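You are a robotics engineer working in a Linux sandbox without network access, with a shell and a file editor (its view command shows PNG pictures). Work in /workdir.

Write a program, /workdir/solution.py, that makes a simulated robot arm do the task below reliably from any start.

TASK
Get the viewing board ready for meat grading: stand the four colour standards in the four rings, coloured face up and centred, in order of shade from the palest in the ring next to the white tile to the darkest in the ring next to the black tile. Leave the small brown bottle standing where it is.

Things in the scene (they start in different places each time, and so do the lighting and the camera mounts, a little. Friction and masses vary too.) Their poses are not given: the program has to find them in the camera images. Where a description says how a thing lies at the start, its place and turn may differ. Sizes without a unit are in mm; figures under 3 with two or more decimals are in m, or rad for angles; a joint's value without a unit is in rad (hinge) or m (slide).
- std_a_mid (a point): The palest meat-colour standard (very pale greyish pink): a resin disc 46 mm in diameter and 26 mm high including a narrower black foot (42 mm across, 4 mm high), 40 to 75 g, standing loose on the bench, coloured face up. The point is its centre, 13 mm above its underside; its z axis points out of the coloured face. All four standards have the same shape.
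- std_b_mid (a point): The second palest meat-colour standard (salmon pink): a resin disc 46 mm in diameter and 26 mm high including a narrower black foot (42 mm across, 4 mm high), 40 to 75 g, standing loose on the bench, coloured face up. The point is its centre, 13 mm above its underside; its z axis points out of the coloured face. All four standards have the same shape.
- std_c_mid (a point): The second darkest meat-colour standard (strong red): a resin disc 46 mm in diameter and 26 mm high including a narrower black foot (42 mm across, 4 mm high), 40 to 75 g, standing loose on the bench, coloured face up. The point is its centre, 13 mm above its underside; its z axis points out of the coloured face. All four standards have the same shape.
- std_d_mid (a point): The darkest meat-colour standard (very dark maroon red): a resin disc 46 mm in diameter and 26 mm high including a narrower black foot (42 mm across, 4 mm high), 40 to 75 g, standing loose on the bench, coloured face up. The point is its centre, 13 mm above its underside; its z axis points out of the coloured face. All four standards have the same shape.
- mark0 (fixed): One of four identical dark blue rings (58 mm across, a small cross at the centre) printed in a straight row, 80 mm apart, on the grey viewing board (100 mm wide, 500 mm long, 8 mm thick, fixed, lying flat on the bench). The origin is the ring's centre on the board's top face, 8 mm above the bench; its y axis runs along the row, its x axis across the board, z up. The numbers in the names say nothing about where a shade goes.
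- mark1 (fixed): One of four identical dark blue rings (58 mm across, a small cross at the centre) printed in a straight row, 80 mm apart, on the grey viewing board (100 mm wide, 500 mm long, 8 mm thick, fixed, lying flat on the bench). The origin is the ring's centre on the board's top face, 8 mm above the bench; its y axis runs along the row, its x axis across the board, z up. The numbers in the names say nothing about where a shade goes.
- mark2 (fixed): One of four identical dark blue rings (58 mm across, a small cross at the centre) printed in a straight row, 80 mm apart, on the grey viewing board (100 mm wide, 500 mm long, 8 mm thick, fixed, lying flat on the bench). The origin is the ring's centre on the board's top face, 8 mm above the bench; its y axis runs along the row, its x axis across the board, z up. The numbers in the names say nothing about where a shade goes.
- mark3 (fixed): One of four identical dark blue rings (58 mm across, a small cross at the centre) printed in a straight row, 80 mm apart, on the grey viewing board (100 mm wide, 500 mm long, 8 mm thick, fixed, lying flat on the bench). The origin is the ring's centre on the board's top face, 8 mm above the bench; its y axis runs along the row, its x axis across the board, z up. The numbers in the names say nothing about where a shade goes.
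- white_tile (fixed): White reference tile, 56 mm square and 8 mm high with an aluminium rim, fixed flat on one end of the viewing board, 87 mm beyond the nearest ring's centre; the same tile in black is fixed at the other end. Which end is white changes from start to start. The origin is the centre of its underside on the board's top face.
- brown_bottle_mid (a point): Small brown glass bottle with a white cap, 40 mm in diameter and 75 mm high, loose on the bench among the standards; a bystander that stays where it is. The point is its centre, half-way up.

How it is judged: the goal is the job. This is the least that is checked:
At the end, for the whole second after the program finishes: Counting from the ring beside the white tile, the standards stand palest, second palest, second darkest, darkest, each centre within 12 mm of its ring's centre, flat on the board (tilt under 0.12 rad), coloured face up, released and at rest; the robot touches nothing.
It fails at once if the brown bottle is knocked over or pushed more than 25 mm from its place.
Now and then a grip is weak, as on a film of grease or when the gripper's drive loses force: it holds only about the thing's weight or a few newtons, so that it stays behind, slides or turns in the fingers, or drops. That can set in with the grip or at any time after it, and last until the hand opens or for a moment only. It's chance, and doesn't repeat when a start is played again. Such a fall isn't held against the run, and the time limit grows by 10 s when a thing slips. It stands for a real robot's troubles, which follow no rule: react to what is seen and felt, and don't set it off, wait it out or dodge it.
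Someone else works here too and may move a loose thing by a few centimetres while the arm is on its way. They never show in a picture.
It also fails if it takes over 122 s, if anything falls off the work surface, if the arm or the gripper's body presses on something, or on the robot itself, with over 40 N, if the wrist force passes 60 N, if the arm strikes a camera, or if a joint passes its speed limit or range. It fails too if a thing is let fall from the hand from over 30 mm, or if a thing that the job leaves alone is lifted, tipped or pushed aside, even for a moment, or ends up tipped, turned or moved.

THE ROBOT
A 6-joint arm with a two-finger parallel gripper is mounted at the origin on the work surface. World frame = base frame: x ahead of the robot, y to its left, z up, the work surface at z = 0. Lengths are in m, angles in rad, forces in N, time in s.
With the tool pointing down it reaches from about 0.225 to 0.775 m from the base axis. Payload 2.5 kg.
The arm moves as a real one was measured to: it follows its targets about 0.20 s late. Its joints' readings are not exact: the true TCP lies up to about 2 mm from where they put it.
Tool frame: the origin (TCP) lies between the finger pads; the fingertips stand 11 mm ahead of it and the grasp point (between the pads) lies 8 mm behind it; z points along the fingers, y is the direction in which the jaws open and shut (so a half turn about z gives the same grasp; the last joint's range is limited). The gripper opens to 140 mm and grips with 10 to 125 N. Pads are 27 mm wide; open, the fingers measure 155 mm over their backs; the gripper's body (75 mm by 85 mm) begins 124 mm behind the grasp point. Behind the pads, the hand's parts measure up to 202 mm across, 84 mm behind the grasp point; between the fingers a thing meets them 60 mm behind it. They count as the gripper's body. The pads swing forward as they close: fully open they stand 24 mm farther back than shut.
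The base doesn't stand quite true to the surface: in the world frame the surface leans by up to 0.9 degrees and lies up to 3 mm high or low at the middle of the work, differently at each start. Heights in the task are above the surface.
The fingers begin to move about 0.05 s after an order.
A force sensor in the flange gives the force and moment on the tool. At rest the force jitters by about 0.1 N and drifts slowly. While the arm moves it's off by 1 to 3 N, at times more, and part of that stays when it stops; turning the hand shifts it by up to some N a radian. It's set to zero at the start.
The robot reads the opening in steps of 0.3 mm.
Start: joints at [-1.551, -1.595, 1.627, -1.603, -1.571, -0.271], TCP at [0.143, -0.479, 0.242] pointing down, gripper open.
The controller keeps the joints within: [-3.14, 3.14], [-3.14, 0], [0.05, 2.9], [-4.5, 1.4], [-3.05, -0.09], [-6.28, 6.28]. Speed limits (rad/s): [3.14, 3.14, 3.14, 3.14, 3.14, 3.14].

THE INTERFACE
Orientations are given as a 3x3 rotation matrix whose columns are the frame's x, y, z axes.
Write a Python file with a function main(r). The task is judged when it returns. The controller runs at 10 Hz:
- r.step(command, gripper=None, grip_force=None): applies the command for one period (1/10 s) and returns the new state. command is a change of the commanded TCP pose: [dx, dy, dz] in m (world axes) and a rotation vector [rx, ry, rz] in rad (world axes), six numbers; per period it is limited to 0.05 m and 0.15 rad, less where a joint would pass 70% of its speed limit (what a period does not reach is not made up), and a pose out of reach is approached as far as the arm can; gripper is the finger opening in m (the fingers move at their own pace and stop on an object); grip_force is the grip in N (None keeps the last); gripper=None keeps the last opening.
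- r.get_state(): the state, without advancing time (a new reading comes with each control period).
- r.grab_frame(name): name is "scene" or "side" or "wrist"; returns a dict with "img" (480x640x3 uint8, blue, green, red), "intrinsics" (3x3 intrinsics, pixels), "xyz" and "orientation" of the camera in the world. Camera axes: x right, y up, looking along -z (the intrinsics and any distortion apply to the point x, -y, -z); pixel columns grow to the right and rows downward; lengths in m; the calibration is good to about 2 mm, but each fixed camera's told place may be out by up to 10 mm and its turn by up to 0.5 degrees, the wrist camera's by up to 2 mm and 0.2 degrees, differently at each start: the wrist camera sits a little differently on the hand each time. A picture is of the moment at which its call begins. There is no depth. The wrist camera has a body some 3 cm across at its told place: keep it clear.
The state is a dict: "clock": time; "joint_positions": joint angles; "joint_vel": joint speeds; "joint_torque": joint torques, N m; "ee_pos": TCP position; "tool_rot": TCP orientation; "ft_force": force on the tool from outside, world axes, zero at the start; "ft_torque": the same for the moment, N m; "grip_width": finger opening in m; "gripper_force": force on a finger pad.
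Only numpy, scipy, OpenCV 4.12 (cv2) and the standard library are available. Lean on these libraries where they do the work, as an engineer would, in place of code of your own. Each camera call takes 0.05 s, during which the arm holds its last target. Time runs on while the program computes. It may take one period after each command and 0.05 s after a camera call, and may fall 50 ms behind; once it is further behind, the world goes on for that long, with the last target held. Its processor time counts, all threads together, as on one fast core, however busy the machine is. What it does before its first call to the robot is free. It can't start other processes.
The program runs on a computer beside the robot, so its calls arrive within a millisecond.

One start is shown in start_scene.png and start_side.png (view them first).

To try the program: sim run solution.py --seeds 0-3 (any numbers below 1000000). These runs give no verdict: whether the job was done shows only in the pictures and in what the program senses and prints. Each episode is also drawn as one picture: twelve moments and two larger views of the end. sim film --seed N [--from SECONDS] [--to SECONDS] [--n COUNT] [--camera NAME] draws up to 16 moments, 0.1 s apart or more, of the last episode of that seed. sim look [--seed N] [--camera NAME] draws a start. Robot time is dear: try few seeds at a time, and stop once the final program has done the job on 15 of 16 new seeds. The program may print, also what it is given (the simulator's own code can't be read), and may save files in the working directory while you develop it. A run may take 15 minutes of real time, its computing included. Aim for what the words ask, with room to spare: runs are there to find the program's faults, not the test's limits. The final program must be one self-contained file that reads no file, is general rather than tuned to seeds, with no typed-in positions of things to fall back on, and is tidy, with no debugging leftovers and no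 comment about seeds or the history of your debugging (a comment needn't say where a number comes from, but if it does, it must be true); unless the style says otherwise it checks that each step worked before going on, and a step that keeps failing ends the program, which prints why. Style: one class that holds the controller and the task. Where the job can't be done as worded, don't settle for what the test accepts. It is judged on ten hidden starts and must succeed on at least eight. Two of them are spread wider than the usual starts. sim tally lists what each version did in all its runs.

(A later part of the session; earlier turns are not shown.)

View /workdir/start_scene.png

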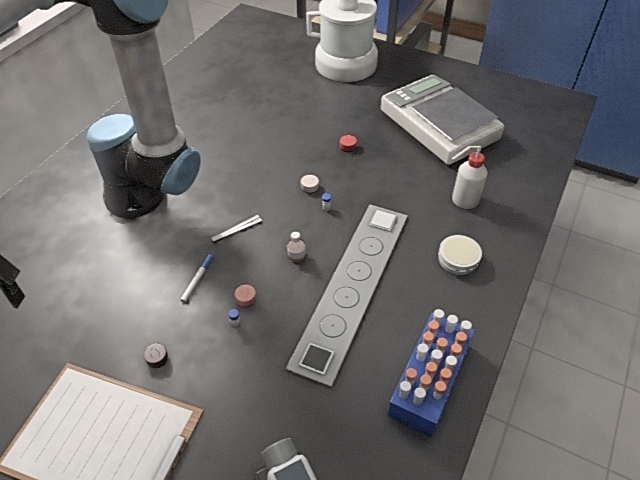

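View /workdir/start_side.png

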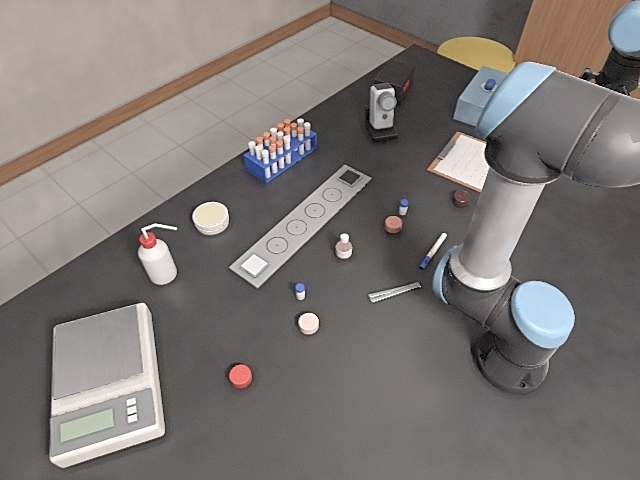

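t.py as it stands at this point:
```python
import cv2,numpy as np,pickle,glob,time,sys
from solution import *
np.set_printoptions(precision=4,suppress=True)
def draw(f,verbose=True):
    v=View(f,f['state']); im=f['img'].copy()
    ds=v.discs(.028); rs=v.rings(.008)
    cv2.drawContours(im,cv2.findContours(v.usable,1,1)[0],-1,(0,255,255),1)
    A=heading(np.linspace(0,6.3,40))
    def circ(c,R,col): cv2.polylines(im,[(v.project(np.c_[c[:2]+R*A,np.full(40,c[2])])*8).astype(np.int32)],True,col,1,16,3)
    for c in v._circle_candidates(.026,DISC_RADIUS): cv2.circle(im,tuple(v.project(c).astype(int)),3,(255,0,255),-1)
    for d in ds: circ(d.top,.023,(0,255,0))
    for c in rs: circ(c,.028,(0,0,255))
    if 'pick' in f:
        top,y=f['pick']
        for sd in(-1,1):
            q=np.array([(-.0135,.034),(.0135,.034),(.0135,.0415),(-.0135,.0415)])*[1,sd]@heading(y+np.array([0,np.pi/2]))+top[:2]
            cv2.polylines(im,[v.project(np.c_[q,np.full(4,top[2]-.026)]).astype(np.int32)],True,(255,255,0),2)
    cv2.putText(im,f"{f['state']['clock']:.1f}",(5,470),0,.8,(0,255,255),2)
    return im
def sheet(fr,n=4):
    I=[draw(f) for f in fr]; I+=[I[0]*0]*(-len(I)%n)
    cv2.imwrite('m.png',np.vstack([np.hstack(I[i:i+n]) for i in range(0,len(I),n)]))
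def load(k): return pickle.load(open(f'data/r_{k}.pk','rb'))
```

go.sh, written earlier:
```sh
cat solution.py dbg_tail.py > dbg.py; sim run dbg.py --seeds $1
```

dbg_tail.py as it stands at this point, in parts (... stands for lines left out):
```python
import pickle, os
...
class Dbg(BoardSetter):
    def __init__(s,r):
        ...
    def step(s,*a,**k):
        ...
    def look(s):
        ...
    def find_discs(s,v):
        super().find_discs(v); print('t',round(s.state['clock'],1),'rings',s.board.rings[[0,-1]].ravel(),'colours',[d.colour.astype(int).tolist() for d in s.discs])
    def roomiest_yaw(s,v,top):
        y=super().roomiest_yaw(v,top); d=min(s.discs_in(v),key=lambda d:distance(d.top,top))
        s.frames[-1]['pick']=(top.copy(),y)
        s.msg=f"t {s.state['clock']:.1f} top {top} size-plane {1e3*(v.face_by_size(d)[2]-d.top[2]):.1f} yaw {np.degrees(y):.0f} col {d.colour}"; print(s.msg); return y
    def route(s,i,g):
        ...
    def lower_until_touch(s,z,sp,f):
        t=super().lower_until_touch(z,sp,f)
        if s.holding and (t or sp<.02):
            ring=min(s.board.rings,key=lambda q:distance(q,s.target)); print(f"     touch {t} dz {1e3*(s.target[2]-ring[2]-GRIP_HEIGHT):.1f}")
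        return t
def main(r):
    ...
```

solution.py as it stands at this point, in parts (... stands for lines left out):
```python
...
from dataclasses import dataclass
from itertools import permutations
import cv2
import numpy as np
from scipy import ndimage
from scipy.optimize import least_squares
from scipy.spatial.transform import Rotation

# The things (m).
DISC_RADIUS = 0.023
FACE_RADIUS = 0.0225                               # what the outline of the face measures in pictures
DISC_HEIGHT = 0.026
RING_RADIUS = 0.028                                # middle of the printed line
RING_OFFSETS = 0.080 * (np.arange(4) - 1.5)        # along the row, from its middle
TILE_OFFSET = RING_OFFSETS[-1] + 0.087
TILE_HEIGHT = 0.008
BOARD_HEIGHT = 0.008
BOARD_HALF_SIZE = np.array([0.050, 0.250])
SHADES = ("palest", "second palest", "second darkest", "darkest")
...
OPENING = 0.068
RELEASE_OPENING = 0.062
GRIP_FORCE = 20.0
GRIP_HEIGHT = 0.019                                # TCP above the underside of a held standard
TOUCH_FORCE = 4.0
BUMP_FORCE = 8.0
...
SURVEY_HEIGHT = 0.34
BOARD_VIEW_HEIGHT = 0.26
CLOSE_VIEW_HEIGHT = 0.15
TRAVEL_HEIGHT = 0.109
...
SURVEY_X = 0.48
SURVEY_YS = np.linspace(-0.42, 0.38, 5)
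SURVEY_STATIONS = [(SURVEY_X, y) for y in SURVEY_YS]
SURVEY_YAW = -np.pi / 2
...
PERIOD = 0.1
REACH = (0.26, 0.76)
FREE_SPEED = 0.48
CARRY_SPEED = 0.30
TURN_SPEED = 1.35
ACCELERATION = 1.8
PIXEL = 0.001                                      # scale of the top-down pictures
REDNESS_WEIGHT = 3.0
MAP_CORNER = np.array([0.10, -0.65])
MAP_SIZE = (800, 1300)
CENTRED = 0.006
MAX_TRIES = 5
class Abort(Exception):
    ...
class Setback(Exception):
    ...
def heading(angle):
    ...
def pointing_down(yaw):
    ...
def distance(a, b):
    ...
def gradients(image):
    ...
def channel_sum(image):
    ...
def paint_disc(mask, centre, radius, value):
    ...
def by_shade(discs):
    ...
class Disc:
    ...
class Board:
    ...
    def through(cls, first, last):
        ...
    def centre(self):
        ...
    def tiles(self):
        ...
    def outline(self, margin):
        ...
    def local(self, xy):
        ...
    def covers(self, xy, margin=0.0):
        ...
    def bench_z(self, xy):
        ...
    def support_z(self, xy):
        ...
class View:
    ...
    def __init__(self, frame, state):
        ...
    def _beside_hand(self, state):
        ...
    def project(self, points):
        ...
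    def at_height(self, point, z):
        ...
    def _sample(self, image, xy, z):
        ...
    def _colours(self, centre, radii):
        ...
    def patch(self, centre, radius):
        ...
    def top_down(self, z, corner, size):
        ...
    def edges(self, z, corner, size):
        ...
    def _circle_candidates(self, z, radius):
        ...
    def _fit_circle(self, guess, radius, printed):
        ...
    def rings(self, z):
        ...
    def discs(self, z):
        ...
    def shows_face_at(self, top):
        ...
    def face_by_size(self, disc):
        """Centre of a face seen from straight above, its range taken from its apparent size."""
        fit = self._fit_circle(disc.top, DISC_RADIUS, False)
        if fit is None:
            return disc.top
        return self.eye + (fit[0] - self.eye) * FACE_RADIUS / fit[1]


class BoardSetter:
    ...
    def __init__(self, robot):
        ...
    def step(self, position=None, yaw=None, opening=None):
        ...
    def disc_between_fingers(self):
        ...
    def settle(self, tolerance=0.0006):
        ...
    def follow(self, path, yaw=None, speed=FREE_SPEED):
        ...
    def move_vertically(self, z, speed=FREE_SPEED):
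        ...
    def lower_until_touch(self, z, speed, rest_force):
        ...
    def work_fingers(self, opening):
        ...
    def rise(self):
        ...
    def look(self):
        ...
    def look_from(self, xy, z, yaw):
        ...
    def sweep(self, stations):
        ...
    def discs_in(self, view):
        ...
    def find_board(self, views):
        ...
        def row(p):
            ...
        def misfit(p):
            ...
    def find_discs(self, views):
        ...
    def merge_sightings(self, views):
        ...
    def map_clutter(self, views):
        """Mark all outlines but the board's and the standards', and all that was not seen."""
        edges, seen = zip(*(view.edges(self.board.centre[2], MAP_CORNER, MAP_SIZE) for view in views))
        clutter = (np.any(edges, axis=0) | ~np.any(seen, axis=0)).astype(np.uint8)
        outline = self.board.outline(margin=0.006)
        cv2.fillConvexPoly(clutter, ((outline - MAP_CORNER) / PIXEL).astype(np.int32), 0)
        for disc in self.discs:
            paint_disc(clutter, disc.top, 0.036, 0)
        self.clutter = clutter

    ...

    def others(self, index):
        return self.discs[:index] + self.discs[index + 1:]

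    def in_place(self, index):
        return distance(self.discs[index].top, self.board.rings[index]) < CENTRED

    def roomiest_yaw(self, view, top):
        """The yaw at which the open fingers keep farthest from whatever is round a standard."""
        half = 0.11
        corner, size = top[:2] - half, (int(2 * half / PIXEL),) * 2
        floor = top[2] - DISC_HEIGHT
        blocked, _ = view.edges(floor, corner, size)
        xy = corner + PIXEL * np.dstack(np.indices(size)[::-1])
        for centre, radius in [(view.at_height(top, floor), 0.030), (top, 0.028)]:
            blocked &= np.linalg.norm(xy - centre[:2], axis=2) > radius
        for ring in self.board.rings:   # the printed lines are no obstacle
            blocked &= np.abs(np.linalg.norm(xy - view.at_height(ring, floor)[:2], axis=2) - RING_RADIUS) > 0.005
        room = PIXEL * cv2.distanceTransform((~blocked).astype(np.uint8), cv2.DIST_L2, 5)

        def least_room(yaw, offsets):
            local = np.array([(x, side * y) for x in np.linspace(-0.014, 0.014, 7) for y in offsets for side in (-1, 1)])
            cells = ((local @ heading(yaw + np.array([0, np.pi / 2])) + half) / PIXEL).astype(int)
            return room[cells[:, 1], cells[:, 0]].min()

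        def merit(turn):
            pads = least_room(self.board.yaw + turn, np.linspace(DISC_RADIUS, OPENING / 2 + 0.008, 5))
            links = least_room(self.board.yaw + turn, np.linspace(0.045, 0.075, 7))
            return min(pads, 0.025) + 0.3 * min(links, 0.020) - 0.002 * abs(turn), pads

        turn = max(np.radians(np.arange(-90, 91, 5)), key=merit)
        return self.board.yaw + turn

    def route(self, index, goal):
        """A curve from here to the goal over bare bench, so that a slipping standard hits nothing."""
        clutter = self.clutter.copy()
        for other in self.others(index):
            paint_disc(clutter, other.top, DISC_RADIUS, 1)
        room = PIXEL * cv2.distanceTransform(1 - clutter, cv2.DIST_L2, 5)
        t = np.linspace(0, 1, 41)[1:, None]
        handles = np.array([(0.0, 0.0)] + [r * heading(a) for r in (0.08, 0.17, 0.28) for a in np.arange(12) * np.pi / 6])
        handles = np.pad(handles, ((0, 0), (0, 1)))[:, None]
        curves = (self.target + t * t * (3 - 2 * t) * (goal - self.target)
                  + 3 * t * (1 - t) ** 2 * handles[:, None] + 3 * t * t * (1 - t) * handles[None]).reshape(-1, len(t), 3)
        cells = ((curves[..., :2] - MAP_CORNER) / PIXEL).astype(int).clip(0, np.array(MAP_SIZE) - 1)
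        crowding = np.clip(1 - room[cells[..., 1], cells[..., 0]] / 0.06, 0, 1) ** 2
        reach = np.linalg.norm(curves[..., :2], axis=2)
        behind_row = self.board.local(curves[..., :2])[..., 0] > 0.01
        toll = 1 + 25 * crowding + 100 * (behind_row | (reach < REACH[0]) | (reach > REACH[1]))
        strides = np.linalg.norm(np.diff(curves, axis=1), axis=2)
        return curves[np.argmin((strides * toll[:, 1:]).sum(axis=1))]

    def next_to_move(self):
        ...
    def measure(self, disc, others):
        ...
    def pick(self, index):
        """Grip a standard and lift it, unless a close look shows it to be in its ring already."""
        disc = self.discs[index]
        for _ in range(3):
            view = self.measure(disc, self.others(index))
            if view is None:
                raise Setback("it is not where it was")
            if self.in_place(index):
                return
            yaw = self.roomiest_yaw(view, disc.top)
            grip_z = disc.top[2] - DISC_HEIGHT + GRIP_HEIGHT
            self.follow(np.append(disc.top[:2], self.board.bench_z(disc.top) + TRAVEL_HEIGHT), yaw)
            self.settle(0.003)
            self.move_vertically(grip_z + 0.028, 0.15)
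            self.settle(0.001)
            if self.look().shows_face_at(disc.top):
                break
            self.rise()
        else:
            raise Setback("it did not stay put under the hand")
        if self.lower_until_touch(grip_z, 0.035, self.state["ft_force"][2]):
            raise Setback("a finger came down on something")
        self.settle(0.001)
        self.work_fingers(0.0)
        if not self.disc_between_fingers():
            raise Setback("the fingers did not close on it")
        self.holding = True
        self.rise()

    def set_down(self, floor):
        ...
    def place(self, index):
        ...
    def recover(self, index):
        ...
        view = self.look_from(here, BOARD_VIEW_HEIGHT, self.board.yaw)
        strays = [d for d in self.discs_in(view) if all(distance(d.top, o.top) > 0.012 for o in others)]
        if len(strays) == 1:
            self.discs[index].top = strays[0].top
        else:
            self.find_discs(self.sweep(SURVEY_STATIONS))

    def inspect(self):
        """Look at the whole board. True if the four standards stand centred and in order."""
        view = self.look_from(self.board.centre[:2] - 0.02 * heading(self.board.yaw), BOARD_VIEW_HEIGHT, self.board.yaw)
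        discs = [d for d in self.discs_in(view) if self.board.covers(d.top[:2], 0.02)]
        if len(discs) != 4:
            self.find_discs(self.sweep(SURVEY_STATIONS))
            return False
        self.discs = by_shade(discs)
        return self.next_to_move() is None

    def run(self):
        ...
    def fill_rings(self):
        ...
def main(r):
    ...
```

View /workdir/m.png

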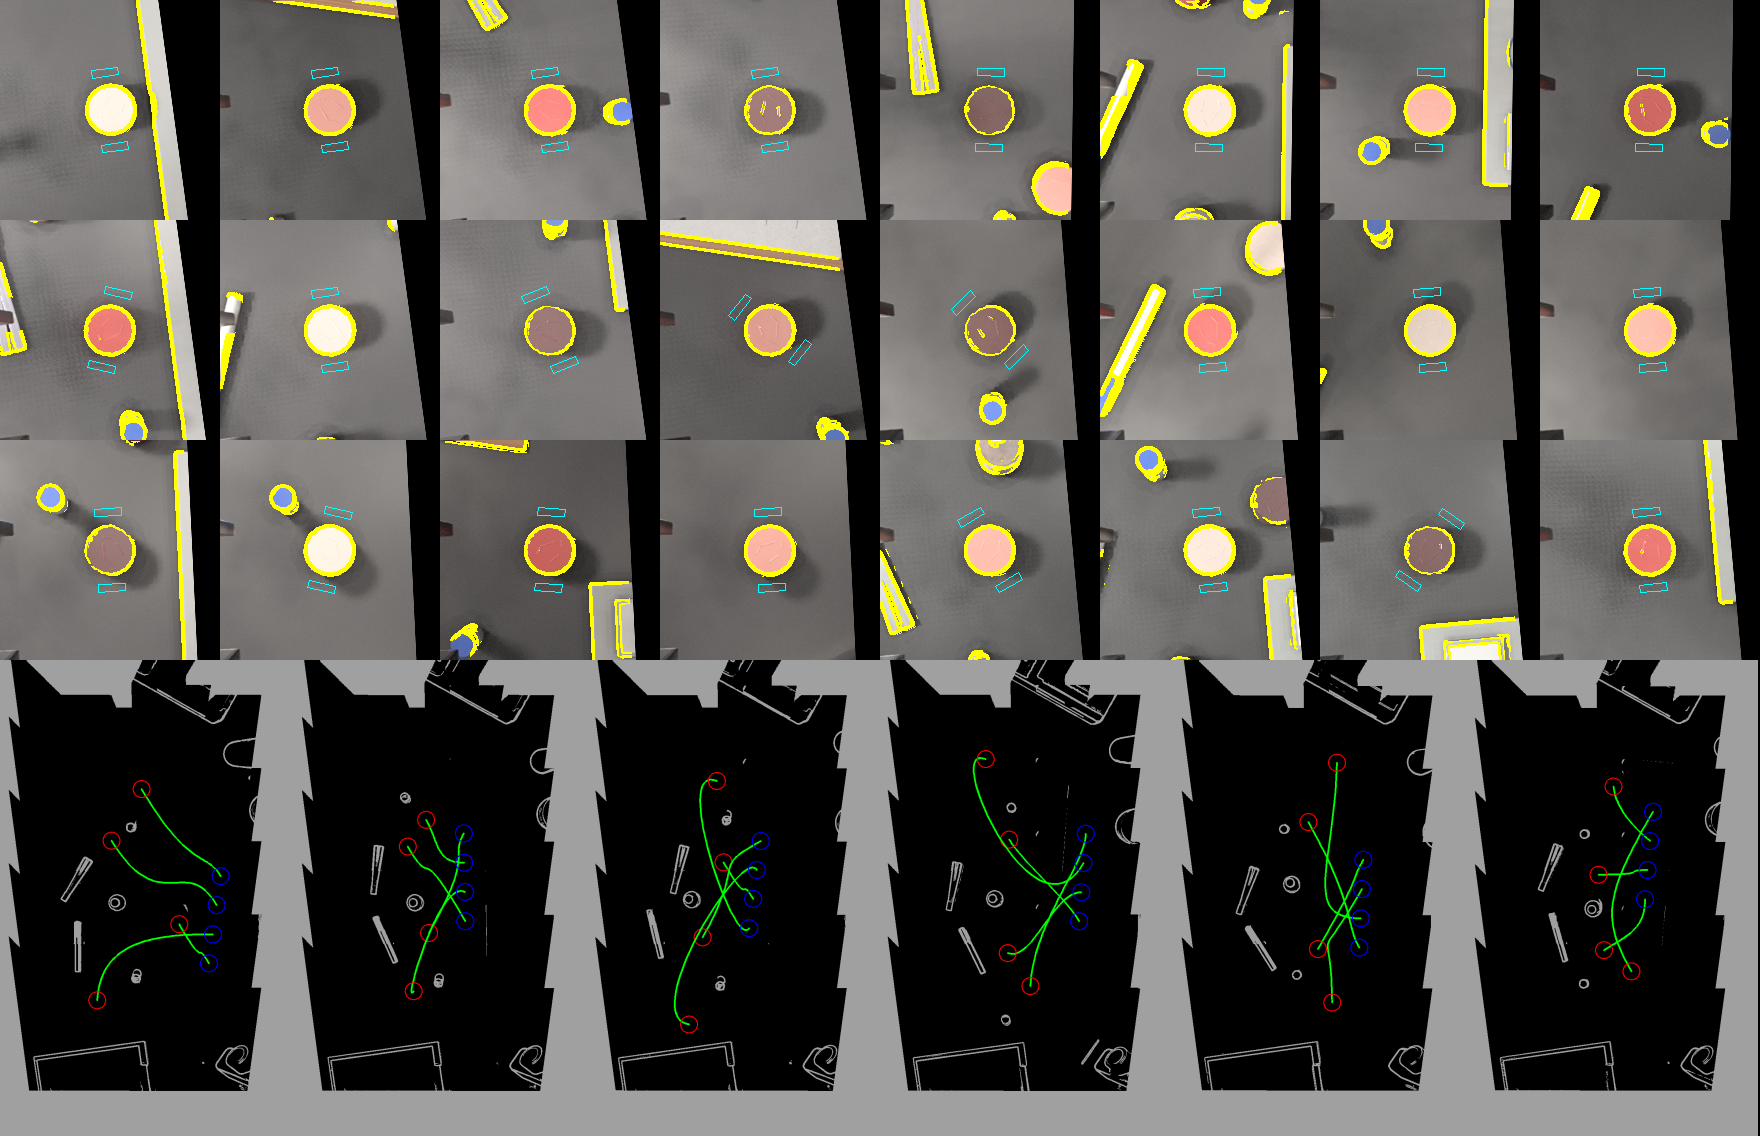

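```bash
cd /workdir; python3 - <<'E'
s=open('solution.py').read()
def rep(a,b):
    global s
    assert s.count(a)==1,a
    s=s.replace(a,b)
rep("margin=0.006","margin=0.010")
rep("disc.top, 0.036, 0","disc.top, 0.040, 0")
rep("def roomiest_yaw(self, view, top):","def roomiest_yaw(self, view, index):")
rep("        half = 0.11\n","        top, half = self.discs[index].top, 0.11\n")
rep('''        room = PIXEL * cv2.distanceTransform((~blocked)''','''        for other in self.others(index):
            blocked |= np.linalg.norm(xy - other.top[:2], axis=2) < DISC_RADIUS
        room = PIXEL * cv2.distanceTransform((~blocked)''')
rep("self.roomiest_yaw(view, disc.top)","self.roomiest_yaw(view, index)")
open('solution.py','w').write(s)
s=open('dbg_tail.py').read()
rep("def roomiest_yaw(s,v,top):\n        y=super().roomiest_yaw(v,top);","def roomiest_yaw(s,v,i):\n        top=s.discs[i].top; y=super().roomiest_yaw(v,i);")
rep("; print(s.msg)","")
rep("    def route(","""    def set_down(s,z):
        s.look(); s.frames[-1]['hand']=1; return super().set_down(z)
    def route(""")
rep('print(f"     touch','print(s.msg,f" touch')
open('dbg_tail.py','w').write(s)
E
sh go.sh 20-27 | grep -v drawn
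```

```text
seed 20: ran (62.21 s, 0.71 s of it while the program computed)
  peaks (forces smoothed over 0.04 s; joint_speed as a share of its limit): {'wrist_N': 16.1, 'joint_speed': 0.57}; upsets: ['std_a was moved 26 mm at 9.6 s']
  printed:
    key 887600
    t 10.3 rings [ 0.6641 -0.0385  0.0108  0.6644  0.2015  0.0095] colours [[196, 208, 228], [181, 198, 255], [138, 144, 255], [118, 121, 154]]
    t 12.8 top [0.5353 0.1206 0.0282] size-plane 0.4 yaw -0 col [217. 230. 252.]  touch True dz 2.4
    t 23.5 top [ 0.4916 -0.1835  0.0296] size-plane 0.2 yaw 5 col [185. 202. 255.]  touch True dz 1.2
    t 35.4 top [0.346  0.2504 0.0255] size-plane -3.6 yaw -0 col [131. 137. 255.]  touch True dz 2.2
    t 47.7 top [ 0.3697 -0.2543  0.0269] size-plane -6.1 yaw -0 col [ 80.  82. 109.]  touch True dz -1.7
    Done: the standards stand in order, 1.9, 1.2, 0.6, 0.6 mm from the rings' centres.
seed 21: ran (61.54 s, 0.79 s of it while the program computed)
  peaks (forces smoothed over 0.04 s; joint_speed as a share of its limit): {'wrist_N': 18.69, 'joint_speed': 0.65}
  printed:
    key 900363
    t 10.2 rings [ 0.6038 -0.2059  0.0102  0.6351  0.0321  0.0085] colours [[182, 196, 216], [178, 195, 255], [101, 108, 207], [100, 103, 135]]
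    t 12.1 top [ 0.4727 -0.123   0.0249] size-plane -5.7 yaw 12 col [110. 114. 144.]  touch False dz -6.0
    t 24.0 top [0.533  0.2008 0.0265] size-plane 2.3 yaw -8 col [194. 208. 229.]  touch True dz 0.4
    t 36.2 top [ 0.3719 -0.2591  0.03  ] size-plane 2.3 yaw -8 col [149. 165. 231.]  touch True dz -1.4
    t 48.6 top [0.4285 0.2186 0.0261] size-plane 1.7 yaw -23 col [123. 130. 249.]  touch True dz -1.4
    Done: the standards stand in order, 1.1, 0.8, 0.9, 0.9 mm from the rings' centres.
seed 22: ran (59.8 s, 0.75 s of it while the program computed)
  peaks (forces smoothed over 0.04 s; joint_speed as a share of its limit): {'wrist_N': 18.39, 'joint_speed': 0.57}
  printed:
    key 902745
    t 10.4 rings [ 0.6211  0.1765  0.0047  0.6305 -0.0633  0.0052] colours [[212, 224, 243], [163, 178, 246], [79, 84, 179], [101, 102, 135]]
    t 12.2 top [0.4786 0.1467 0.0239] size-plane 2.3 yaw -33 col [218. 230. 249.]  touch True dz 0.6
    t 23.4 top [0.4709 0.4324 0.0228] size-plane 1.4 yaw 2 col [180.  196.5 255. ]  touch True dz 0.5
    t 36.0 top [ 0.5074 -0.1425  0.0208] size-plane -5.2 yaw -38 col [111. 113. 145.]  touch True dz -3.1
    t 47.1 top [ 0.5124 -0.2345  0.0232] size-plane -0.7 yaw 2 col [ 86.  90. 189.]  touch True dz -1.4
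    Done: the standards stand in order, 1.0, 0.7, 0.5, 1.0 mm from the rings' centres.
seed 23: ran (62.33 s, 0.73 s of it while the program computed)
  peaks (forces smoothed over 0.04 s; joint_speed as a share of its limit): {'wrist_N': 15.2, 'joint_speed': 0.59}; upsets: ['std_a was moved 27 mm at 11.8 s']
  printed:
    key 884551
    t 10.2 rings [ 0.6741 -0.1033  0.0139  0.7042  0.1348  0.0124] colours [[236, 251, 255], [136, 151, 214], [94, 99, 202], [67, 69, 92]]
    t 12.0 top [ 0.5639 -0.0602  0.0294] size-plane -4.6 yaw -7 col [125. 129. 164.]  touch True dz -1.4
    t 24.4 top [0.4206 0.2188 0.0299] size-plane -0.5 yaw -7 col [204.  217.5 239. ]  touch True dz 2.4
    t 36.4 top [ 0.5192 -0.2721  0.0319] size-plane -2.4 yaw -7 col [ 98. 104. 207.]  touch False dz -6.0
    t 49.0 top [0.4826 0.3936 0.0285] size-plane -0.9 yaw -7 col [165. 182. 252.]  touch True dz 1.9
    Done: the standards stand in order, 1.6, 1.3, 1.0, 1.2 mm from the rings' centres.
seed 24: ran (62.42 s, 0.82 s of it while the program computed)
  peaks (forces smoothed over 0.04 s; joint_speed as a share of its limit): {'wrist_N': 15.48, 'joint_speed': 0.59}; upsets: ['std_a was moved 35 mm at 11.3 s']
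  printed:
    key 890057
    t 10.3 rings [ 0.6744  0.159   0.011   0.6731 -0.081   0.0075] colours [[203, 216, 236], [145, 159, 222], [146, 152, 255], [112, 115, 149]]
    t 13.2 top [0.5235 0.1801 0.0294] size-plane 0.2 yaw -0 col [216. 229. 250.]  touch True dz 2.1
    t 24.1 top [ 0.4657 -0.194   0.0195] size-plane -8.6 yaw 45 col [114. 116. 149.]  touch True dz -1.9
    t 35.7 top [ 0.497  -0.3181  0.0215] size-plane -0.9 yaw -50 col [147. 161. 225.]  touch True dz 0.5
    t 48.8 top [0.3153 0.3757 0.0299] size-plane -4.6 yaw -0 col [127. 134. 255.]  touch True dz 2.4
    Done: the standards stand in order, 2.0, 2.7, 2.1, 3.4 mm from the rings' centres.
seed 25: ran (62.6 s, 0.85 s of it while the program computed)
  peaks (forces smoothed over 0.04 s; joint_speed as a share of its limit): {'wrist_N': 16.92, 'joint_speed': 0.61}
  printed:
    key 904030
    t 10.2 rings [ 0.6155  0.1502  0.0072  0.6042 -0.0896  0.0073] colours [[215, 228, 246], [183, 199, 255], [95, 100, 193], [99, 101, 129]]
    t 12.3 top [0.4469 0.2331 0.024 ] size-plane -2.3 yaw 42 col [117. 119. 153.]  touch True dz -1.4
    t 24.9 top [ 0.469  -0.1835  0.0274] size-plane 4.2 yaw 12 col [205. 222. 255.]  touch True dz -0.0
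    t 36.6 top [0.3766 0.203  0.0271] size-plane 3.8 yaw -53 col [235. 249. 255.]  touch True dz 0.1
    t 49.0 top [ 0.5249 -0.3167  0.0258] size-plane 0.9 yaw 7 col [ 99. 104. 196.]  touch True dz -1.6
    Done: the standards stand in order, 2.5, 2.4, 2.7, 2.9 mm from the rings' centres.
seed 26: ran (68.34 s, 0.74 s of it while the program computed)
  peaks (forces smoothed over 0.04 s; joint_speed as a share of its limit): {'wrist_N': 11.9, 'joint_speed': 0.62}
  printed:
    key 899127
    t 10.4 rings [ 0.6614 -0.1691  0.0059  0.6486  0.0705  0.0061] colours [[192, 206, 224], [166, 184, 253], [118, 126, 249], [75, 78, 103]]
    The second palest standard: it slipped out of the fingers. Trying again.
    t 19.5 top [0.5166 0.0574 0.024 ] size-plane -0.0 yaw 3 col [176. 194. 255.]  touch True dz 1.0
    t 30.2 top [ 0.5281 -0.2204  0.0208] size-plane -6.1 yaw 3 col [ 75.  77. 101.]  touch False dz -6.0
    t 42.1 top [0.5011 0.3162 0.0235] size-plane -1.4 yaw 3 col [133. 141. 255.]  touch True dz 1.1
    t 54.5 top [ 0.3117 -0.3637  0.0253] size-plane 3.0 yaw -67 col [190. 204. 222.]  touch True dz 0.0
    Done: the standards stand in order, 3.1, 0.8, 1.1, 2.1 mm from the rings' centres.
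seed 27: ran (60.82 s, 0.72 s of it while the program computed)
  peaks (forces smoothed over 0.04 s; joint_speed as a share of its limit): {'wrist_N': 15.67, 'joint_speed': 0.63}; upsets: ['std_a was moved 32 mm at 9.5 s']
  printed:
    key 895963
    t 10.2 rings [ 0.6734  0.0962  0.0111  0.6589 -0.1434  0.0088] colours [[225, 240, 255], [175, 193, 255], [133, 139, 250], [88, 91, 115]]
    t 12.0 top [ 0.4878 -0.0153  0.0273] size-plane -1.2 yaw -3 col [186. 204. 255.]  touch True dz 1.5
    t 23.6 top [0.4406 0.1492 0.0293] size-plane -0.3 yaw -13 col [235. 250. 255.]  touch True dz 2.5
    t 35.0 top [0.4173 0.3308 0.0293] size-plane -4.0 yaw 22 col [111. 114. 145.]  touch True dz 0.9
    t 47.8 top [ 0.3362 -0.264   0.0231] size-plane -4.6 yaw 12 col [106. 112. 219.]  touch True dz 1.1
    Done: the standards stand in order, 2.3, 1.9, 1.7, 2.2 mm from the rings' centres.
8 run
```

```bash
cd /workdir; cat > l.py <<'E'
from t import *
def show(k,a,b):
    print(k)
    for s in load(k)[0]:
        if a<=s['clock']<=b: print(f"{s['clock']:.1f} z {s['ee_pos'][2]*1e3:.1f} tgt {s['target'][2]*1e3:.1f} F {np.round(s['ft_force'],1)} w {s['grip_width']*1e3:.1f} gf {s['gripper_force']:.1f} {s['holding']}")
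if __name__=='__main__': show(int(sys.argv[1]),float(sys.argv[2]),float(sys.argv[3]))
E
python3 l.py 899127 14.5 18; python3 l.py 884551 39 40.8;  python3 l.py 884551 44 47; python3 l.py 900363 14.6 16.4; python3 l.py 900363 19.5 22; python3 -c "
from t import *
sheet([f for k in (899127,884551,900363) for f in load(k)[1] if 'hand' in f])"
```

View /workdir/m.png

```text
899127
14.5 z 41.1 tgt 34.9 F [-0.5  0.4 -0. ] w 68.0 gf 0.0 False
14.6 z 38.0 tgt 31.4 F [-0.4  0.4  0.2] w 68.0 gf 0.0 False
14.7 z 34.6 tgt 27.9 F [-0.   0.9  0. ] w 68.0 gf 0.0 False
14.8 z 31.1 tgt 24.4 F [-0.4 -0.7  0. ] w 68.0 gf 0.0 False
14.9 z 27.6 tgt 20.9 F [-0.6 -0.6 -0.2] w 68.0 gf 0.0 False
15.0 z 24.1 tgt 17.4 F [0.  0.1 0.1] w 68.0 gf 0.0 False
15.1 z 20.8 tgt 17.4 F [-0.7  0.1  0. ] w 68.0 gf 0.0 False
15.2 z 18.7 tgt 17.4 F [-0.2  1.2 -0.6] w 68.0 gf 0.0 False
15.3 z 17.9 tgt 17.4 F [-0.3  1.  -0.5] w 68.0 gf 0.0 False
15.4 z 17.6 tgt 17.4 F [-0.3  1.2 -0.4] w 58.0 gf 0.0 False
15.5 z 17.7 tgt 17.4 F [-1.   1.1  3.1] w 44.7 gf 19.9 False
15.6 z 17.7 tgt 17.4 F [-1.5  1.2  3.9] w 44.7 gf 19.9 False
15.7 z 17.8 tgt 24.0 F [-0.5  0.9 -1.1] w 44.7 gf 19.9 True
15.8 z 20.8 tgt 40.6 F [-0.5  0.9 -1.6] w 45.9 gf 2.1 True
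15.9 z 30.1 tgt 62.2 F [-0.7  1.3 -1.7] w 45.9 gf 1.0 True
16.0 z 45.8 tgt 83.8 F [ 0.4  1.6 -0.5] w 21.4 gf 0.0 False
16.1 z 64.1 tgt 83.8 F [-0.4  1.   0.2] w 12.4 gf 0.0 False
16.2 z 75.8 tgt 83.8 F [ 0.  -0.   0.9] w 37.4 gf 0.0 False
16.3 z 80.8 tgt 83.8 F [0.2 1.  0.3] w 60.7 gf 0.0 False
16.4 z 82.7 tgt 83.8 F [ 0.2  1.4 -0.2] w 61.9 gf 0.0 False
16.5 z 83.4 tgt 83.8 F [-0.3  0.9 -0.6] w 61.9 gf 0.0 False
16.6 z 83.9 tgt 89.8 F [-0.4  1.2 -0.6] w 61.9 gf 0.0 False
16.7 z 86.7 tgt 101.0 F [-0.9  0.3 -2.1] w 61.9 gf 0.0 False
16.8 z 93.3 tgt 107.1 F [-1.2  0.5 -1.1] w 61.9 gf 0.0 False
16.9 z 100.3 tgt 107.1 F [-1.2  0.5  0.5] w 61.9 gf 0.0 False
17.0 z 104.3 tgt 107.1 F [-0.1  0.6  0.9] w 67.6 gf 0.0 False
17.1 z 106.3 tgt 113.6 F [ 0.3  0.7 -0.6] w 68.0 gf 0.0 False
17.2 z 110.1 tgt 130.9 F [-0.1  0.8 -1.3] w 68.0 gf 0.0 False
17.3 z 120.1 tgt 155.4 F [ 1.3 -0.5 -1.7] w 68.0 gf 0.0 False
17.4 z 137.5 tgt 183.5 F [ 1.   0.5 -1.7] w 68.0 gf 0.0 False
17.5 z 160.7 tgt 211.6 F [-0.6 -0.  -1.9] w 68.0 gf 0.0 False
17.6 z 186.8 tgt 236.1 F [-0.9 -0.6  0.3] w 68.0 gf 0.0 False
17.7 z 212.4 tgt 253.4 F [-1.2 -1.1 -0.7] w 68.0 gf 0.0 False
17.8 z 234.0 tgt 260.0 F [-1.1  1.6 -1.1] w 68.0 gf 0.0 False
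17.9 z 248.4 tgt 260.0 F [-1.3  1.9 -0.3] w 68.0 gf 0.0 False
884551
39.1 z 35.2 tgt 28.4 F [-6.1  5.8  0.5] w 68.0 gf 0.0 False
39.2 z 31.7 tgt 24.9 F [-6.3  5.5  0.2] w 68.0 gf 0.0 False
39.3 z 28.3 tgt 24.9 F [-6.4  6.3  0.4] w 68.0 gf 0.0 False
39.4 z 26.3 tgt 24.9 F [-6.7  6.2 -0.2] w 68.0 gf 0.0 False
39.5 z 25.4 tgt 24.9 F [-6.9  5.8  0.1] w 68.0 gf 0.0 False
39.6 z 25.1 tgt 24.9 F [-6.4  6.   0.4] w 58.0 gf 0.0 False
39.7 z 25.2 tgt 24.9 F [-6.8  6.3  3.1] w 44.7 gf 20.1 False
39.8 z 25.2 tgt 24.9 F [-7.1  6.6  3.7] w 44.7 gf 20.1 False
39.9 z 25.3 tgt 31.7 F [-6.3  5.9 -1. ] w 44.7 gf 19.9 True
40.0 z 28.3 tgt 48.6 F [-5.9  5.6 -1.8] w 44.7 gf 19.9 True
40.1 z 37.8 tgt 70.5 F [-6.3  5.6 -1.6] w 44.7 gf 19.9 True
40.2 z 53.7 tgt 92.5 F [-5.9  6.5 -0.6] w 44.7 gf 19.9 True
40.3 z 73.0 tgt 109.4 F [-6.5  4.6 -0.2] w 44.7 gf 19.9 True
40.4 z 91.6 tgt 116.1 F [-7.3  6.7 -0.4] w 44.7 gf 19.9 True
40.5 z 105.0 tgt 116.1 F [-6.3  5.8  0.3] w 44.7 gf 19.9 True
40.6 z 111.7 tgt 116.1 F [-6.2  5.  -0.5] w 44.7 gf 19.9 True
40.7 z 114.4 tgt 116.1 F [-6.2  6.1 -0.7] w 44.7 gf 19.9 True
40.8 z 115.4 tgt 116.1 F [-6.6  5.3 -0.9] w 44.7 gf 19.9 True
884551
44.0 z 58.3 tgt 52.9 F [-6.6  5.9 -0. ] w 44.7 gf 19.9 True
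44.1 z 55.5 tgt 49.9 F [-6.2  5.   0.6] w 44.7 gf 19.9 True
44.2 z 52.6 tgt 46.9 F [-6.8  5.1 -0.4] w 44.7 gf 19.9 True
44.3 z 49.6 tgt 43.9 F [-6.5  5.1 -0.6] w 44.7 gf 19.9 True
44.4 z 46.6 tgt 40.9 F [-6.4  5.3 -0.1] w 44.7 gf 19.9 True
44.5 z 43.6 tgt 37.9 F [-5.9  6.   0. ] w 44.7 gf 19.9 True
44.6 z 40.7 tgt 37.9 F [-6.4  5.9 -1. ] w 44.7 gf 19.9 True
44.7 z 38.9 tgt 36.9 F [-6.4  5.7 -1. ] w 44.7 gf 19.9 True
44.8 z 37.8 tgt 35.9 F [-6.   5.4 -0.6] w 44.7 gf 19.9 True
44.9 z 36.8 tgt 34.9 F [-5.9  5.2 -1. ] w 44.7 gf 19.9 True
45.0 z 35.8 tgt 33.9 F [-6.6  5.3 -0.1] w 44.7 gf 19.9 True
45.1 z 34.8 tgt 32.9 F [-6.3  5.3 -0.8] w 44.7 gf 19.9 True
45.2 z 33.8 tgt 31.9 F [-6.1  5.4  0.2] w 44.7 gf 19.9 True
45.3 z 32.8 tgt 30.9 F [-5.9  5.6 -0. ] w 44.7 gf 19.9 True
45.4 z 31.8 tgt 29.9 F [-6.5  5.6  1.7] w 44.7 gf 20.1 True
45.5 z 31.1 tgt 28.9 F [-6.8  5.8  2.4] w 44.7 gf 20.5 True
45.6 z 30.1 tgt 27.9 F [-6.6  5.6  2.1] w 44.7 gf 21.0 True
45.7 z 29.1 tgt 26.9 F [-6.5  5.7  2.3] w 44.7 gf 21.5 True
45.8 z 28.1 tgt 25.9 F [-6.1  5.9  2.4] w 44.7 gf 22.0 True
45.9 z 27.0 tgt 25.9 F [-6.7  5.3  0.2] w 54.7 gf 0.0 False
46.0 z 26.3 tgt 25.9 F [-6.7  5.5  0. ] w 61.9 gf 0.0 False
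46.1 z 26.1 tgt 25.9 F [-6.7  5.4  0.3] w 61.9 gf 0.0 False
46.2 z 26.2 tgt 32.5 F [-7.   5.6 -0.2] w 61.9 gf 0.0 False
46.3 z 29.2 tgt 48.7 F [-6.   6.2 -1.1] w 61.9 gf 0.0 False
46.4 z 38.4 tgt 69.9 F [-6.   7.  -1.8] w 61.9 gf 0.0 False
46.5 z 53.7 tgt 91.1 F [-7.2  5.3 -0.2] w 61.9 gf 0.0 False
46.6 z 72.5 tgt 107.4 F [-7.   6.1  0.5] w 61.9 gf 0.0 False
46.7 z 90.4 tgt 113.9 F [-5.6  5.   0.8] w 61.9 gf 0.0 False
46.8 z 103.3 tgt 113.9 F [-6.8  5.3  1.5] w 61.9 gf 0.0 False
46.9 z 109.8 tgt 113.9 F [-5.7  5.7  0.4] w 61.9 gf 0.0 False
900363
14.7 z 31.6 tgt 24.9 F [-2.5  1.2  0.6] w 68.0 gf 0.0 False
14.8 z 28.1 tgt 21.4 F [-2.4  0.8  0.4] w 68.0 gf 0.0 False
14.9 z 24.6 tgt 17.9 F [-2.8  1.5  0.8] w 68.0 gf 0.0 False
15.0 z 21.3 tgt 17.9 F [-2.1  0.4  0.3] w 68.0 gf 0.0 False
15.1 z 19.2 tgt 17.9 F [-2.4  0.9  0.1] w 68.0 gf 0.0 False
15.2 z 18.4 tgt 17.9 F [-2.6  0.8  0.1] w 68.0 gf 0.0 False
15.3 z 18.1 tgt 17.9 F [-1.8  0.8 -0.2] w 58.0 gf 0.0 False
15.4 z 18.1 tgt 17.9 F [-2.7  0.8  3.6] w 44.7 gf 20.1 False
15.5 z 18.1 tgt 17.9 F [-3.   1.   4.4] w 44.7 gf 20.1 False
15.6 z 18.3 tgt 24.8 F [-2.   0.7 -1.4] w 44.7 gf 19.8 True
15.7 z 21.4 tgt 42.0 F [-0.9  0.8 -1.5] w 44.7 gf 19.8 True
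15.8 z 31.1 tgt 64.3 F [-1.4  1.8 -1.1] w 44.7 gf 19.8 True
15.9 z 47.2 tgt 86.7 F [-0.6  1.8 -0.9] w 44.7 gf 19.8 True
16.0 z 66.8 tgt 103.9 F [-3.1  0.9 -2.1] w 44.7 gf 19.8 True
16.1 z 85.7 tgt 110.7 F [-2.5  1.1  0.4] w 44.7 gf 19.8 True
16.2 z 99.3 tgt 110.7 F [-1.9  1.7 -1.1] w 44.7 gf 19.8 True
16.3 z 106.2 tgt 110.7 F [-1.8  0.8 -1.3] w 44.7 gf 19.8 True
16.4 z 109.0 tgt 110.7 F [-1.8  0.7 -1. ] w 44.7 gf 19.8 True
900363
19.5 z 53.8 tgt 48.5 F [-1.7  0.9 -0.1] w 45.3 gf 8.5 True
19.6 z 51.0 tgt 45.5 F [-1.6  0.2  0.1] w 45.3 gf 8.5 True
19.7 z 48.1 tgt 42.5 F [-0.2  0.9 -0.2] w 45.3 gf 8.5 True
19.8 z 45.1 tgt 39.5 F [-0.6  0.7 -0.3] w 45.3 gf 8.5 True
19.9 z 42.2 tgt 36.5 F [-1.   0.4 -0.7] w 45.3 gf 8.5 True
20.0 z 39.2 tgt 33.5 F [-1.2  0.4 -0.1] w 45.3 gf 8.5 True
20.1 z 36.3 tgt 33.5 F [-1.6  0.6 -0.5] w 45.3 gf 8.5 True
20.2 z 34.5 tgt 32.5 F [-1.8  0.5 -0.2] w 45.3 gf 8.5 True
20.3 z 33.4 tgt 31.5 F [-1.7  0.6 -0.4] w 45.3 gf 8.5 True
20.4 z 32.3 tgt 30.5 F [-1.6  0.5 -0.3] w 45.3 gf 8.5 True
20.5 z 31.3 tgt 29.5 F [-1.4  0.6 -0.2] w 45.3 gf 8.5 True
20.6 z 30.3 tgt 28.5 F [-1.4  0.5 -0.6] w 45.3 gf 8.5 True
20.7 z 29.3 tgt 27.5 F [-1.3  0.3 -0.4] w 45.3 gf 8.5 True
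20.8 z 28.3 tgt 26.5 F [-1.5  0.8 -0.1] w 45.3 gf 8.5 True
20.9 z 27.3 tgt 25.5 F [-1.2  0.6 -0.1] w 45.3 gf 8.5 True
21.0 z 26.3 tgt 24.5 F [-1.5  1.4 -0.3] w 45.3 gf 8.5 True
21.1 z 25.3 tgt 23.5 F [-1.   1.3  0.1] w 45.3 gf 8.5 True
21.2 z 24.3 tgt 22.5 F [-0.9  0.8  0.1] w 45.3 gf 8.5 True
21.3 z 23.3 tgt 21.5 F [-1.8  0.8 -0.3] w 45.3 gf 8.5 True
21.4 z 22.4 tgt 21.5 F [-2.   1.1  0.5] w 55.3 gf 0.0 False
21.5 z 21.8 tgt 21.5 F [-2.   1.1  0.1] w 61.9 gf 0.0 False
21.6 z 21.6 tgt 21.5 F [-1.9  1.2  0.5] w 61.9 gf 0.0 False
21.7 z 21.7 tgt 28.0 F [-2.2  1.4  0.5] w 61.9 gf 0.0 False
21.8 z 24.8 tgt 44.3 F [-1.5  1.1 -1.1] w 61.9 gf 0.0 False
21.9 z 33.9 tgt 65.5 F [-0.9  1.3 -2.3] w 61.9 gf 0.0 False
```

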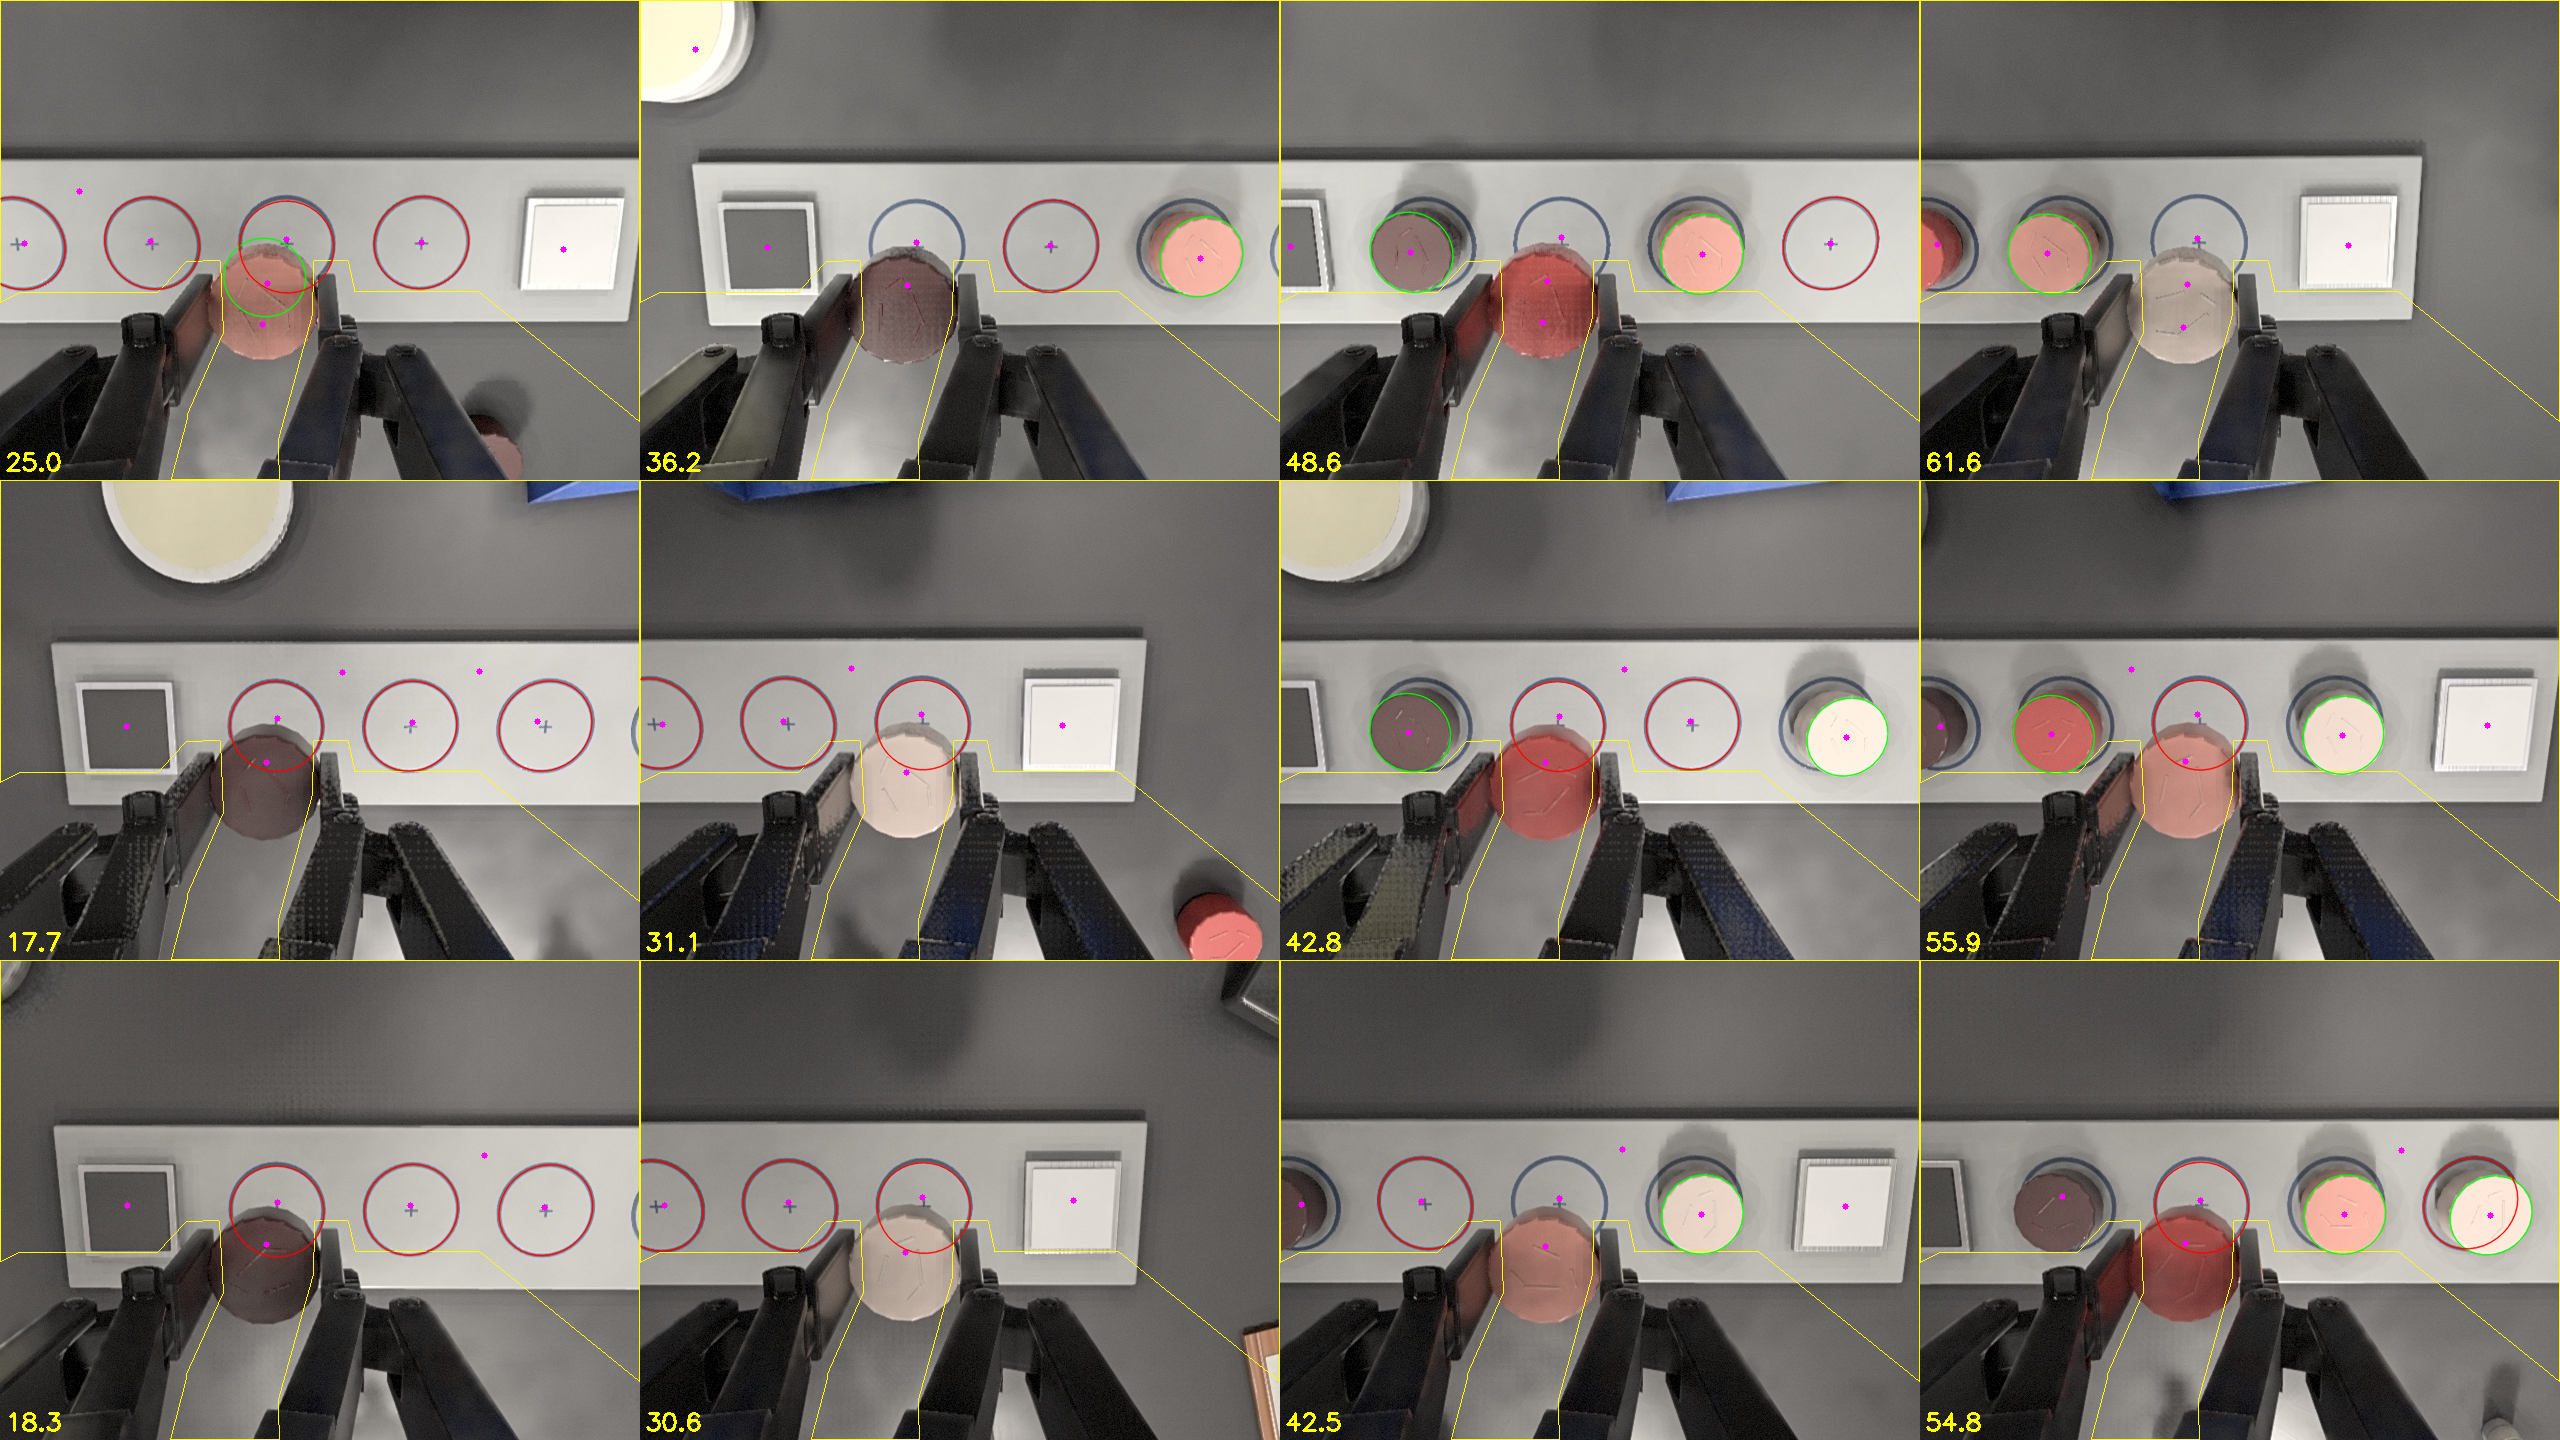

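```bash
cd /workdir; python3 - <<'E'
s=open('solution.py').read()
def rep(a,b):
    global s
    assert s.count(a)==1,a
    s=s.replace(a,b)
rep("FACE_RADIUS = 0.0225                               # what the outline of the face measures in pictures\n","FACE_RADIUS = 0.0225                               # what the outline of a face measures in pictures\nDARK_FACE_RADIUS = 0.0222                          # the same for a dark face\n")
rep("        return self.eye + (fit[0] - self.eye) * FACE_RADIUS / fit[1]","""        radius = np.interp(disc.colour[2], [160, 190], [DARK_FACE_RADIUS, FACE_RADIUS])
        return self.eye + (fit[0] - self.eye) * radius / fit[1]""")
rep('''            raise Setback("the fingers did not close on it")
''','''            raise Setback("the fingers did not close on it")
        if self.state["gripper_force"] < GRIP_FORCE / 2:
            raise Setback("the grip is weak")
''')
a=s.index("    def set_down");b=s.index("    def inspect")
s=s[:a]+'''    def carry(self, index, spot):
        """Take the held standard to a spot and lower it until it stands. False if it met something early."""
        touch_z = spot[2] + GRIP_HEIGHT
        above = np.append(spot[:2], self.board.bench_z(spot) + TRAVEL_HEIGHT)
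        self.follow(self.route(index, above), self.board.yaw, CARRY_SPEED)
        self.settle(0.004)
        self.move_vertically(touch_z + 0.032, 0.15)
        self.settle(0.002)
        rest_force = self.state["ft_force"][2]
        if not self.lower_until_touch(touch_z + 0.006, 0.030, rest_force):
            self.lower_until_touch(touch_z - 0.006, 0.010, rest_force)
        return self.target[2] < touch_z + 0.020

    def let_go(self):
        self.holding = False
        self.work_fingers(RELEASE_OPENING)
        self.rise()
        self.step(opening=OPENING)

    def place(self, index):
        """Stand the held standard in its ring; if the ring is not clear, put it back and look again."""
        disc, ring = self.discs[index], self.board.rings[index]
        if self.carry(index, ring):
            self.let_go()
            disc.top = ring + [0, 0, DISC_HEIGHT]
        else:
            print(f"The ring for the {SHADES[index]} standard is not clear. Putting it back.")
            self.return_held(index)
            self.find_discs(self.sweep(SURVEY_STATIONS))

    def return_held(self, index):
        """Put the held standard back where it was picked up."""
        self.rise()
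        self.carry(index, self.discs[index].top - [0, 0, DISC_HEIGHT])
        self.let_go()

    def recover(self, index):
        """Free the hand and find the standard again, nearby or else by a new sweep."""
        if self.holding:
            self.return_held(index)
        else:
            self.let_go()
        view = self.look_from(self.target[:2], BOARD_VIEW_HEIGHT, self.board.yaw)
        strays = [d for d in self.discs_in(view) if all(distance(d.top, o.top) > 0.012 for o in self.others(index))]
        if len(strays) == 1:
            self.discs[index].top = strays[0].top
        else:
            self.find_discs(self.sweep(SURVEY_STATIONS))

'''+s[b:]
open('solution.py','w').write(s)
s=open('dbg_tail.py').read()
rep("""    def set_down(s,z):
        s.look(); s.frames[-1]['hand']=1; return super().set_down(z)
""","")
open('dbg_tail.py','w').write(s)
E
cat > inj.py <<'E'

_step=Dbg.step
def step(s,*a,**k):
    ring=min(s.board.rings,key=lambda q:distance(q,s.target)) if s.board else None
    if s.holding and getattr(s,'n',0)<3 and s.target[2]>.09 and abs(s.board.local(s.target[:2])[0])<(.075,.055,.11)[getattr(s,'n',0)] and s.state['clock']>getattr(s,'last',0)+18:
        s.n=getattr(s,'n',0)+1; s.last=s.state['clock']; k['opening']=.052; print('inject',s.state['clock'],s.target)
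    _step(s,*a,**k)
Dbg.step=step
E
cat solution.py dbg_tail.py inj.py > dbg2.py; sim run dbg2.py --seeds 30
```

```text
seed 30: ran (79.48 s, 1.97 s of it while the program computed)
  peaks (forces smoothed over 0.04 s; joint_speed as a share of its limit): {'wrist_N': 13.94, 'joint_speed': 0.63}
  printed:
    key 875637
    t 10.3 rings [ 0.6608  0.0809  0.0081  0.6655 -0.1591  0.0086] colours [[207, 221, 239], [168, 185, 252], [112, 118, 228], [95, 98, 126]]
    inject 18.0833 [0.6598 0.0692 0.1091]
    The palest standard: it slipped out of the fingers. Trying again.
    t 21.3 top [0.5229 0.1228 0.0234] size-plane -5.1 yaw 1 col [119. 122. 155.]  touch True dz 0.9
    inject 36.5833 [0.6638 0.0455 0.103 ]
    The palest standard: it slipped out of the fingers. Trying again.
    t 39.5 top [0.6829 0.0303 0.0327] size-plane -2.9 yaw 1 col [199. 213. 230.]  touch True dz -1.8
    inject 55.5333 [0.5621 0.0637 0.109 ]
    The second palest standard: it slipped out of the fingers. Trying again.
    Stopped 3 standards were seen standing face up, not 4
seed 30 drawn, picture: /workdir/pics/film_32_30.png
1 run
```

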